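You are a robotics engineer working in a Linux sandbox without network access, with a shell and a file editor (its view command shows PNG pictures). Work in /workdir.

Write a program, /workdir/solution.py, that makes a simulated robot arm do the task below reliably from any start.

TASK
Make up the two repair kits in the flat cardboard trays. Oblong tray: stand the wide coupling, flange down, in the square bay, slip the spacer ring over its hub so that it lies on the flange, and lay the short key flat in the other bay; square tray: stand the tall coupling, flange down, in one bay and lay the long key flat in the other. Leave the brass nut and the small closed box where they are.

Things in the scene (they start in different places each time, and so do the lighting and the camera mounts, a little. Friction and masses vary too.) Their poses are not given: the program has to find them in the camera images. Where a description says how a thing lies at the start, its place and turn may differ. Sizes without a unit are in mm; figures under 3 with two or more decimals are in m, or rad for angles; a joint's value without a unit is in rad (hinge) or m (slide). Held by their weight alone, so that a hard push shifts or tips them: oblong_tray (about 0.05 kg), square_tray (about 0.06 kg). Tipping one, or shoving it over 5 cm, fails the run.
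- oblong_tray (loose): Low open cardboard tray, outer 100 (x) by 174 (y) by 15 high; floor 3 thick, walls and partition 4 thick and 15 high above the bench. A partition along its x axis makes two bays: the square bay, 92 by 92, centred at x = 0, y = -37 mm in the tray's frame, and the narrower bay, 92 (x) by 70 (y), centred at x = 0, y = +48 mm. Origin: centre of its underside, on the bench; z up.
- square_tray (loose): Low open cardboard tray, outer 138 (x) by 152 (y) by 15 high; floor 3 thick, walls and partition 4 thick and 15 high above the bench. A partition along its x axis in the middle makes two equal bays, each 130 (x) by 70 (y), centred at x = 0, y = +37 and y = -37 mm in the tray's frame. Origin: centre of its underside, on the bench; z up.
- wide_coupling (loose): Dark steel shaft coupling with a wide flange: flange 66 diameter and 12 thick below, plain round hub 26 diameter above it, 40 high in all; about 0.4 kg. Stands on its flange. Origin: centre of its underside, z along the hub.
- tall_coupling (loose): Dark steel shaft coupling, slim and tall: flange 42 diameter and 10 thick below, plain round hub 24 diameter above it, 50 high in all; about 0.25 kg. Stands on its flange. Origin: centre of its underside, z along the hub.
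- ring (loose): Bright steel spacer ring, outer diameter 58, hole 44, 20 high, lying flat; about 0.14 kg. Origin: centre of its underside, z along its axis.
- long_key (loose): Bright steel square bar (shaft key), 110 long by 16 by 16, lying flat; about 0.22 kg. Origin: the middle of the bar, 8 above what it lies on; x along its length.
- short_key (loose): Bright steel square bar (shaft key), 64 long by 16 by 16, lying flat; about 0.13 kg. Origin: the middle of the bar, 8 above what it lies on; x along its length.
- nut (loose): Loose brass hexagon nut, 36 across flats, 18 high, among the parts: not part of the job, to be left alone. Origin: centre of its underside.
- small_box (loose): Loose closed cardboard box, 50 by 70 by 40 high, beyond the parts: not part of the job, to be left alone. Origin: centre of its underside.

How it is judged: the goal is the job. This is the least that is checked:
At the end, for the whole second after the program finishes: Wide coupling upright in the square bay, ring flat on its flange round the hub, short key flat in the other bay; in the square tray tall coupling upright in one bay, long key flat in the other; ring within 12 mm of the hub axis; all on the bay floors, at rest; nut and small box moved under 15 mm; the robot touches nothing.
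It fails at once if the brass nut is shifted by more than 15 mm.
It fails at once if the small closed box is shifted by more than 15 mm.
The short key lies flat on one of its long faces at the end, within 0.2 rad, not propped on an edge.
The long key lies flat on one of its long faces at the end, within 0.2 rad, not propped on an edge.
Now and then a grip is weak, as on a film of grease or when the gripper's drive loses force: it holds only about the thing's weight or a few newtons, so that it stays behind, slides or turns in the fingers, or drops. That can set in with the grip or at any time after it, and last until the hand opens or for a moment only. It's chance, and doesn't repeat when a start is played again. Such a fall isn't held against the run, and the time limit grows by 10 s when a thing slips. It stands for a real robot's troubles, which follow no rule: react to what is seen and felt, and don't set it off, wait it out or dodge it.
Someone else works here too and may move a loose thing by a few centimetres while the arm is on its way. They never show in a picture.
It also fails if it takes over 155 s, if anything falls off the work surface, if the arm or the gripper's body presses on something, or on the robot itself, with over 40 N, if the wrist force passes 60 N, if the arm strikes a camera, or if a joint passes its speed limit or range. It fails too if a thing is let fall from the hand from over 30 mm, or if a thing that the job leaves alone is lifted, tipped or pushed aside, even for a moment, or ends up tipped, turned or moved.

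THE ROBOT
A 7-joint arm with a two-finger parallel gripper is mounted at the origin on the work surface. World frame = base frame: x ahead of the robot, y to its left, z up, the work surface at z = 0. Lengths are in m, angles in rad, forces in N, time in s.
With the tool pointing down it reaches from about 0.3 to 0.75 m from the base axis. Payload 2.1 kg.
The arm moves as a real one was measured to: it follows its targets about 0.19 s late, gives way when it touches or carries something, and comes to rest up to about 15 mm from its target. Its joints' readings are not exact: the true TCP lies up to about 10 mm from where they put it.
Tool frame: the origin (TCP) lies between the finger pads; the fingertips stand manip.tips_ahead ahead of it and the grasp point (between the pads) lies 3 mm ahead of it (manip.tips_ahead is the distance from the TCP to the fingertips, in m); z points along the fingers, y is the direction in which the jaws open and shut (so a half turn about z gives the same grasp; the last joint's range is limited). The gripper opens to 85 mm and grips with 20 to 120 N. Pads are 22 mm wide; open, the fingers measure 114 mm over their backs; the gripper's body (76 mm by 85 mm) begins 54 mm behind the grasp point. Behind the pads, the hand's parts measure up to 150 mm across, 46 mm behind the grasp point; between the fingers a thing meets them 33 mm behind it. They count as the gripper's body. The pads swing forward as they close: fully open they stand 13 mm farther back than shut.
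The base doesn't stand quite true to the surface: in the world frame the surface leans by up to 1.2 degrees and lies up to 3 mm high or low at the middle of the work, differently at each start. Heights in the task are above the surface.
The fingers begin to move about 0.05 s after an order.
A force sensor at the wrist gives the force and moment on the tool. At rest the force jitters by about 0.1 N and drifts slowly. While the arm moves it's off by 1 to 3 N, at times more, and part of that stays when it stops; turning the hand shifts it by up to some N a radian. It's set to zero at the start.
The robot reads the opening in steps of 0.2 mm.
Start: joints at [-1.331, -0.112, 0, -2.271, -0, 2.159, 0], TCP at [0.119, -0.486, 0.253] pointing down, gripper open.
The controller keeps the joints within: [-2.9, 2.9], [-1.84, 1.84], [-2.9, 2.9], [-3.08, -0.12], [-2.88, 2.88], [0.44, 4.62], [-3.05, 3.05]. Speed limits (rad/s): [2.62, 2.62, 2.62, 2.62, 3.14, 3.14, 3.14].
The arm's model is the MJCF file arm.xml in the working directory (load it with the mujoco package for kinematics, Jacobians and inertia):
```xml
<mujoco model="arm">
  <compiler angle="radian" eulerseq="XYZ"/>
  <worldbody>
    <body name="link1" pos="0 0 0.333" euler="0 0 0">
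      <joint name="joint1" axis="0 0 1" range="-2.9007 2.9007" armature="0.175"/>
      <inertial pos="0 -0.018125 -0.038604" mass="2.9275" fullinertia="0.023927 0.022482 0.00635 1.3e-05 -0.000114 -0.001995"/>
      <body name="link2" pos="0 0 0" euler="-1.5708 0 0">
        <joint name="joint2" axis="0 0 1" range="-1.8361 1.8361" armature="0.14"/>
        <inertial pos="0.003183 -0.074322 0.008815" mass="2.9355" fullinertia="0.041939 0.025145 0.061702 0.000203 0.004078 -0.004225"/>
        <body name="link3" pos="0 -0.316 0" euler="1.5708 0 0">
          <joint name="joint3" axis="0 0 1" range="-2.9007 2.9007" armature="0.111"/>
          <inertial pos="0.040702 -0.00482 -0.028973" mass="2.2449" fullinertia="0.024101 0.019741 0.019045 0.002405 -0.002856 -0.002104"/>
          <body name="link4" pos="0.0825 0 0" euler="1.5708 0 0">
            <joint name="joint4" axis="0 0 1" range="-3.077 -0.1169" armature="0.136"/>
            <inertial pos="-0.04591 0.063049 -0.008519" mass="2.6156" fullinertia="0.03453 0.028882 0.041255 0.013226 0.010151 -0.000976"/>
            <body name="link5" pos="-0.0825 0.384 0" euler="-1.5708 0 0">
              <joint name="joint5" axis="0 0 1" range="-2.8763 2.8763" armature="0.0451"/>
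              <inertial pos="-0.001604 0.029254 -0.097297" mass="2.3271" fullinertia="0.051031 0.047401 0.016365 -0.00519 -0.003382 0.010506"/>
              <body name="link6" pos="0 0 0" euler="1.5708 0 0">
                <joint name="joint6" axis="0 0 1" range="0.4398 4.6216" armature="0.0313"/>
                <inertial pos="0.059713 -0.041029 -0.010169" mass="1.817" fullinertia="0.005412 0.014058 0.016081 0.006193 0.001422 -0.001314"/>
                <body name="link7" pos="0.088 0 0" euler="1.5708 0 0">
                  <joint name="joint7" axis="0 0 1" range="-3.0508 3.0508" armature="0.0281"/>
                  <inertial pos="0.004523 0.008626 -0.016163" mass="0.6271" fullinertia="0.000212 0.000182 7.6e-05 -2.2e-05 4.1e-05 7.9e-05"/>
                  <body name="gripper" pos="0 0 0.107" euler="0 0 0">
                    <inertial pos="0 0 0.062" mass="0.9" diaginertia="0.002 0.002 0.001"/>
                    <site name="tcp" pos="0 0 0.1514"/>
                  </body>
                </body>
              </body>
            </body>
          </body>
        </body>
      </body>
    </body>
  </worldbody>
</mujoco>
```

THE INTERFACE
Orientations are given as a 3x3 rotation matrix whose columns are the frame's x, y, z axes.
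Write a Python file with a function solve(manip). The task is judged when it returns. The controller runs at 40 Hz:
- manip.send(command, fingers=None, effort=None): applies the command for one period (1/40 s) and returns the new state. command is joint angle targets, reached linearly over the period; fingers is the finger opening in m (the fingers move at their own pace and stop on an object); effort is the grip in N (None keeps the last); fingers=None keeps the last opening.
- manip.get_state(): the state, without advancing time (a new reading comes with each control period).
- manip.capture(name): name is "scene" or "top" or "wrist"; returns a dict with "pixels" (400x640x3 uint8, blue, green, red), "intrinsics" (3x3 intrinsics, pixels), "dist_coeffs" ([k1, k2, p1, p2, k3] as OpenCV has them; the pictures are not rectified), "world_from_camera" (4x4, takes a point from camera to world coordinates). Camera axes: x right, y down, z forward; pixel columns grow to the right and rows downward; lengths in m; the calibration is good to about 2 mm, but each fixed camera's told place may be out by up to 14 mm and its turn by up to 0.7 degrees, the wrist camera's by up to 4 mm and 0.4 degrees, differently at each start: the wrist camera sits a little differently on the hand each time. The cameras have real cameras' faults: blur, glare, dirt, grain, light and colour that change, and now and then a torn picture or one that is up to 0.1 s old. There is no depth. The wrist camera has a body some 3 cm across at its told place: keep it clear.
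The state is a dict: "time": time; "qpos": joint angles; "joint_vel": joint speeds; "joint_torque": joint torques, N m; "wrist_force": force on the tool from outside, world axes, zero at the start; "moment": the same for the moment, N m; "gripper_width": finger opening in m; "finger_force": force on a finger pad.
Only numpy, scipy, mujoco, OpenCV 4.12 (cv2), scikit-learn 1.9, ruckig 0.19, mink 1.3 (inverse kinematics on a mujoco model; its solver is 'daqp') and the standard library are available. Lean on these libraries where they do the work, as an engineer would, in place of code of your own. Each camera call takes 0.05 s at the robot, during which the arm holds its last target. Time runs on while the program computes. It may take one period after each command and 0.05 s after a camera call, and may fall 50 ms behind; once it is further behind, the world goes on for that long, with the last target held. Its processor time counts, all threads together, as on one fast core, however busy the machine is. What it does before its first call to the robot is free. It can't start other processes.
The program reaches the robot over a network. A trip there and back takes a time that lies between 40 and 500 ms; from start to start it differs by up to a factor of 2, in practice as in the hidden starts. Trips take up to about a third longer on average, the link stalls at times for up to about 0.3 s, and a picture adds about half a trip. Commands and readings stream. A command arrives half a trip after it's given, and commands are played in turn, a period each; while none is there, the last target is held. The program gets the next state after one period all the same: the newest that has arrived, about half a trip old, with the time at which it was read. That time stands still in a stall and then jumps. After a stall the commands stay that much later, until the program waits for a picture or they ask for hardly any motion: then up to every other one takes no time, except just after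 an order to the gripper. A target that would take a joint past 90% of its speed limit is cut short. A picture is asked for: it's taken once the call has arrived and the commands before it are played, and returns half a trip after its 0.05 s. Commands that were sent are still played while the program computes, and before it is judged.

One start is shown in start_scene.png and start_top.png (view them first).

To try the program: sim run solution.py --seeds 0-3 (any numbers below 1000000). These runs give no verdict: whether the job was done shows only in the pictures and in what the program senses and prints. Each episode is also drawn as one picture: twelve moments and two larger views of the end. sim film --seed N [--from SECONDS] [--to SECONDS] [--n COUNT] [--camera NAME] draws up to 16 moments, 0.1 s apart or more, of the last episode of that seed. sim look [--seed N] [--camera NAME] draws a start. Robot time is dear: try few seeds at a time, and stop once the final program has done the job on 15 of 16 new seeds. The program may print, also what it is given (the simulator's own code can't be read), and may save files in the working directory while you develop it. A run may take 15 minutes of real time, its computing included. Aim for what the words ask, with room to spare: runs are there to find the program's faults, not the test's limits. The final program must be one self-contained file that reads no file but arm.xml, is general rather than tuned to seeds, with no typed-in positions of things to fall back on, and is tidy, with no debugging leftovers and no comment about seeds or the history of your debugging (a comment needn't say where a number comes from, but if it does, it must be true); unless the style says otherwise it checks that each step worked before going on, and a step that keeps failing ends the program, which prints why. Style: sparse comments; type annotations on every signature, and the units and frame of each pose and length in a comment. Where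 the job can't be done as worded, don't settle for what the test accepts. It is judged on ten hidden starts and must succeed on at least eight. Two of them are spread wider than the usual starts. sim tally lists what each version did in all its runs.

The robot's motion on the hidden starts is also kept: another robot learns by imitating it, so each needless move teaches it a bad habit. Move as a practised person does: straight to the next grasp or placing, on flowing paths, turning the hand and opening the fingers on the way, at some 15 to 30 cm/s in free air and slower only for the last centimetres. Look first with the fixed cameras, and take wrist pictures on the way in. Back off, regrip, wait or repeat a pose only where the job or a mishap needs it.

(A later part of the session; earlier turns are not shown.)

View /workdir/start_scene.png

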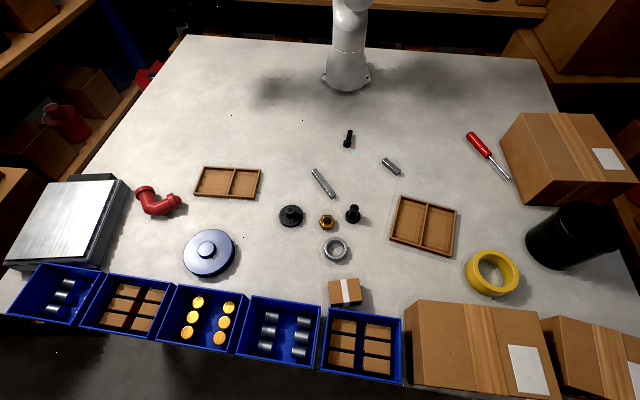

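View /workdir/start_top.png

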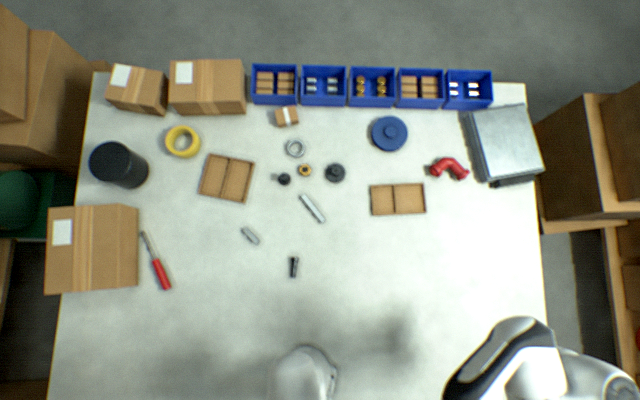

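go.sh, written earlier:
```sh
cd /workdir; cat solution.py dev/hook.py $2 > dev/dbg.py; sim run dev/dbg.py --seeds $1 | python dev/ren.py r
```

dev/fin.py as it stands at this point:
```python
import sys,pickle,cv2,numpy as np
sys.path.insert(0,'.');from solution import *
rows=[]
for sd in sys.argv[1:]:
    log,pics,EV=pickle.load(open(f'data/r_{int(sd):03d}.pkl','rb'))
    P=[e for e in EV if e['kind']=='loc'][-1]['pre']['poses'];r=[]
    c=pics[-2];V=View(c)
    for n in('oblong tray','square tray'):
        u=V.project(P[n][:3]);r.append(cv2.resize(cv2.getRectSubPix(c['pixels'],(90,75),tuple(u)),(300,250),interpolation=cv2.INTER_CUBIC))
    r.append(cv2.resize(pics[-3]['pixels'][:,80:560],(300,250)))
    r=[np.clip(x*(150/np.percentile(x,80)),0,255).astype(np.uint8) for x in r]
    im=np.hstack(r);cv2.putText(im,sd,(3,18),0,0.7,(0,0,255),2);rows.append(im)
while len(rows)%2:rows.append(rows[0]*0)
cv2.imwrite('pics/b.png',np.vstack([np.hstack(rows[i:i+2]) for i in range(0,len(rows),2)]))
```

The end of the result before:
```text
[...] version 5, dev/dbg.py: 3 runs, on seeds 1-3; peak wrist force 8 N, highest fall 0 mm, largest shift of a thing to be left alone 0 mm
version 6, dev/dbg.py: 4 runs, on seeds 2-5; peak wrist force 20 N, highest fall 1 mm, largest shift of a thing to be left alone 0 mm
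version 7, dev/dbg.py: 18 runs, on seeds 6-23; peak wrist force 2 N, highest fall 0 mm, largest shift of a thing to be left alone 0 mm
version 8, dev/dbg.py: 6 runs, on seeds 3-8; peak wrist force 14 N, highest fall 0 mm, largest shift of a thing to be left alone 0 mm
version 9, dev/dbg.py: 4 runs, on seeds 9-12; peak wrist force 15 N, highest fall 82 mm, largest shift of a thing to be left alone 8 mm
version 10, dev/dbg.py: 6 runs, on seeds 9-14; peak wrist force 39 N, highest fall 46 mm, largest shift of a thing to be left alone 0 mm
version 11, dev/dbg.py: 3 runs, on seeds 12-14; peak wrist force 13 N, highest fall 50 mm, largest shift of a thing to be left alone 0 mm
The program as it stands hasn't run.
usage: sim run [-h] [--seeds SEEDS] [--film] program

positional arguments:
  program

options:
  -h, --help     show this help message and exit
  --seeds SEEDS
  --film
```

```bash
cd /workdir && md5sum solution.py && sim run solution.py --seeds 100-103
```

```text
2171b06963521c334542b17b1afbe8c2  solution.py
seed 100: ran (38.87 s, 1.07 s of it while the program computed)
  peaks (forces smoothed over 0.04 s; joint_speed as a share of its limit): {'wrist_N': 9.44, 'joint_speed': 0.51}
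  printed:
    Both kits are made up.
seed 101: ran (37.47 s, 1.04 s of it while the program computed)
  peaks (forces smoothed over 0.04 s; joint_speed as a share of its limit): {'wrist_N': 13.86, 'joint_speed': 0.54}
  printed:
    Both kits are made up.
seed 102: ran (37.83 s, 0.97 s of it while the program computed)
  peaks (forces smoothed over 0.04 s; joint_speed as a share of its limit): {'wrist_N': 11.14, 'joint_speed': 0.34}; upsets: ['wide_coupling was moved 26 mm at 3.7 s']
  printed:
    Both kits are made up.
seed 103: ran (43.52 s, 1.2 s of it while the program computed)
  peaks (forces smoothed over 0.04 s; joint_speed as a share of its limit): {'wrist_N': 18.19, 'joint_speed': 0.48}; upsets: ['wide_coupling was moved 18 mm at 3.9 s']
  printed:
    Mishap: the wide coupling touched down 9 mm high.
    Both kits are made up.
seed 100 drawn, picture: /workdir/pics/film_80_100.png
seed 101 drawn, picture: /workdir/pics/film_80_101.png
seed 102 drawn, picture: /workdir/pics/film_80_102.png
seed 103 drawn, picture: /workdir/pics/film_80_103.png
4 run
```

View /workdir/pics/film_80_103.png

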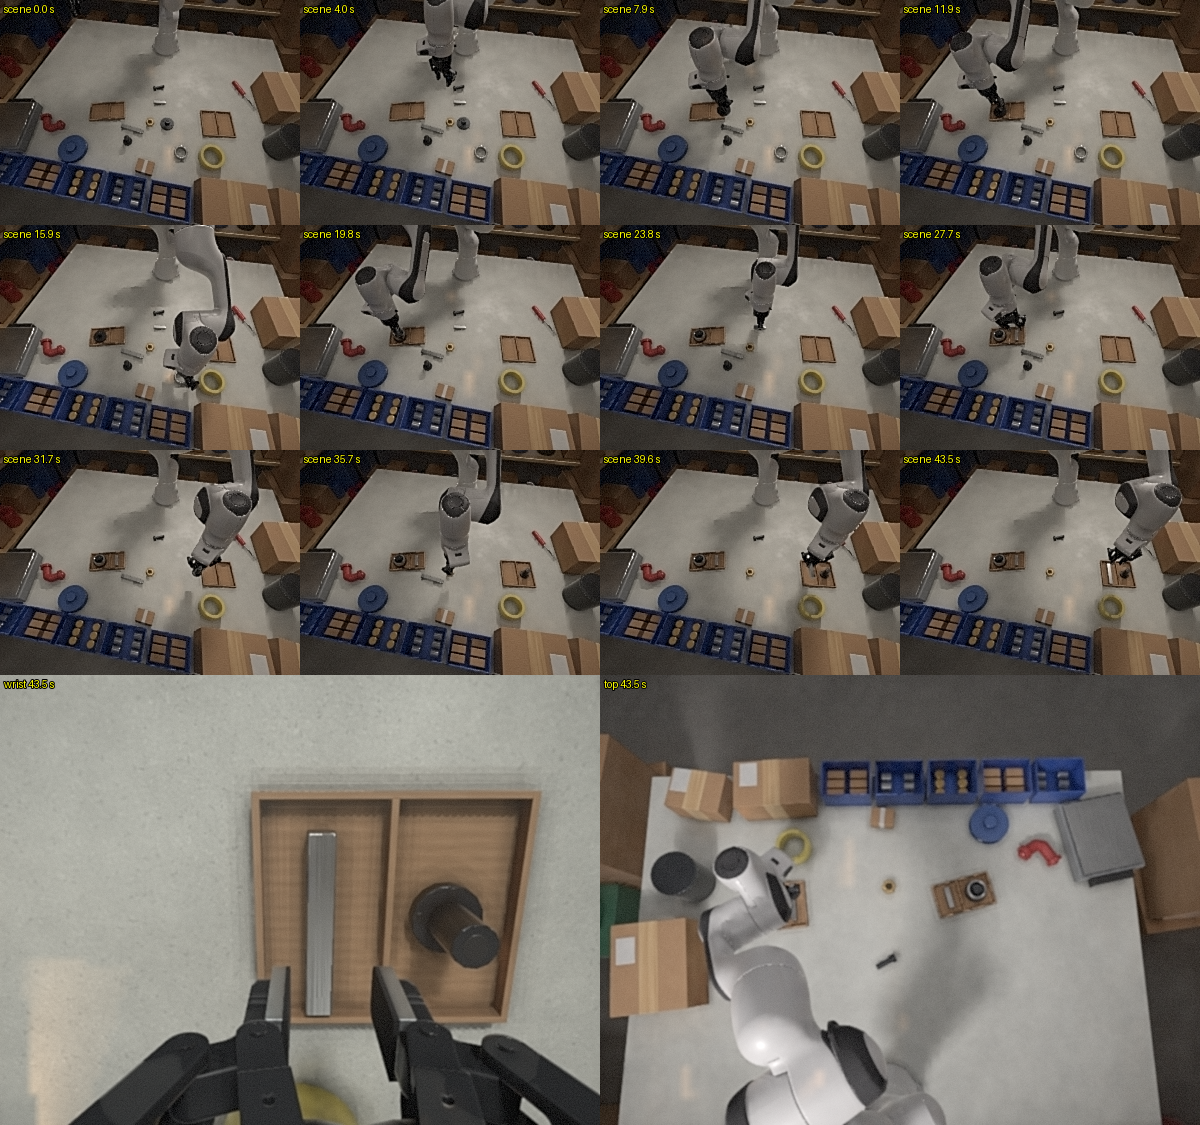

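```bash
cd /workdir && cat > dev/ends.py <<'E'
import sys,glob,cv2,numpy as np,os
rows=[]
for s in sys.argv[1:]:
    f=max(glob.glob(f'pics/film_*_{s}.png'),key=os.path.getmtime);im=cv2.imread(f)
    w=im[675:,:600];t=cv2.resize(im[780:1005,690:1110],None,fx=2,fy=2,interpolation=cv2.INTER_CUBIC)
    sc=cv2.resize(im[520:625,965:1155],(814,450),interpolation=cv2.INTER_CUBIC)
    r=np.hstack([w,t,sc]);r=np.clip(r*(125/np.median(r)),0,255).astype(np.uint8);cv2.putText(r,s,(10,60),0,1.2,(0,0,255),2);rows.append(r)
cv2.imwrite('pics/b.png',np.vstack(rows))
E
python dev/ends.py 100 101 102; export OMP_NUM_THREADS=1; bash dev/go.sh 103-103
```

View /workdir/pics/b.png

```text
seed 103: ran (45.13 s, 1.21 s of it while the program computed)
  peaks (forces smoothed over 0.04 s; joint_speed as a share of its limit): {'wrist_N': 9.63, 'joint_speed': 0.48}; upsets: ['wide_coupling was moved 18 mm at 3.9 s']
  printed:
      5.0 wide c 1 s0.85 f0.50 d[  5.8 -25.6] z-2.1±1.4 gp1.7 42ms
      5.0 nut    1 s0.83 f0.31 d[ 1.7 16.0] z6.3±3.6 gp1.7 41ms
      6.6 close w24.5 e[-0.3 -1.1  0.1 -2.9] F40
      8.7 oblong 1 s1.01 f0.73 d[-3.0  1.8] z-0.4±0.7 gp1.2 41ms
      9.6 open e[-0.2  1.1  7.6  2.8]
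     12.4 ring   1 s0.68 f0.35 d[2.6 8.0] z1.0±1.6 gp2.0 47ms
     13.7 close w55.7 e[-0.6 -0.7  2.6 -3.4] F46
     16.2 oblong 1 s0.97 f0.76 d[-0.3 -0.1] z0.5±0.8 gp1.5 40ms
     16.3 wide c 1 s0.73 f0.41 d[-0.3  0.7] z-2.8±3.1 gp1.5 38ms
     17.3 open e[-0.7  0.9  3.4  1.5]
     19.8 short  1 s0.84 f0.80 d[-15.9   9.5] z1.6±0.0 gp1.5 33ms
     21.0 close w14.8 e[ 0.1  0.3 -0.2 -0.6] F42
     23.3 oblong 1 s1.05 f0.69 d[2.2 1.0] z2.3±0.6 gp2.2 43ms
     24.2 open e[1.1 0.2 7.4 1.8]
     26.1 tall c 1 s0.86 f0.46 d[ 0.7 -3.6] z-2.0±2.3 gp3.2 43ms
     26.2 long k 1 s0.80 f0.78 d[ 0.2 -2.1] z2.7±0.0 gp2.7 25ms
     27.4 close w22.8 e[-0.8  0.2  1.4 -0.3] F40
    Mishap: the tall coupling slipped out.
     29.8 tall c 1 s0.81 f0.48 d[-0.8  0.0] z-2.2±2.2 gp3.2 44ms
     29.8 long k 1 s0.80 f0.78 d[-0.0 -0.2] z2.8±0.0 gp2.8 26ms
     31.0 close w22.8 e[-0.6  0.2  1.5  0.9] F39
     33.6 square 1 s1.04 f0.67 d[ 0.5 11.8] z1.9±0.8 gp3.2 50ms
     34.6 open e[ 0.8 -1.0  8.7 -0.9]
     37.4 long k 1 s0.72 f0.67 d[ 1.9 -3.4] z2.5±0.0 gp2.6 39ms
     38.6 close w14.8 e[-0.7  0.1  1.1  0.8] F43
     41.0 square 1 s1.01 f0.65 d[-0.3 -0.0] z1.4±0.7 gp3.1 43ms
     42.0 open e[ 1.1 -1.0  6.6 -2.3]
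    Both kits are made up.
1 run
```

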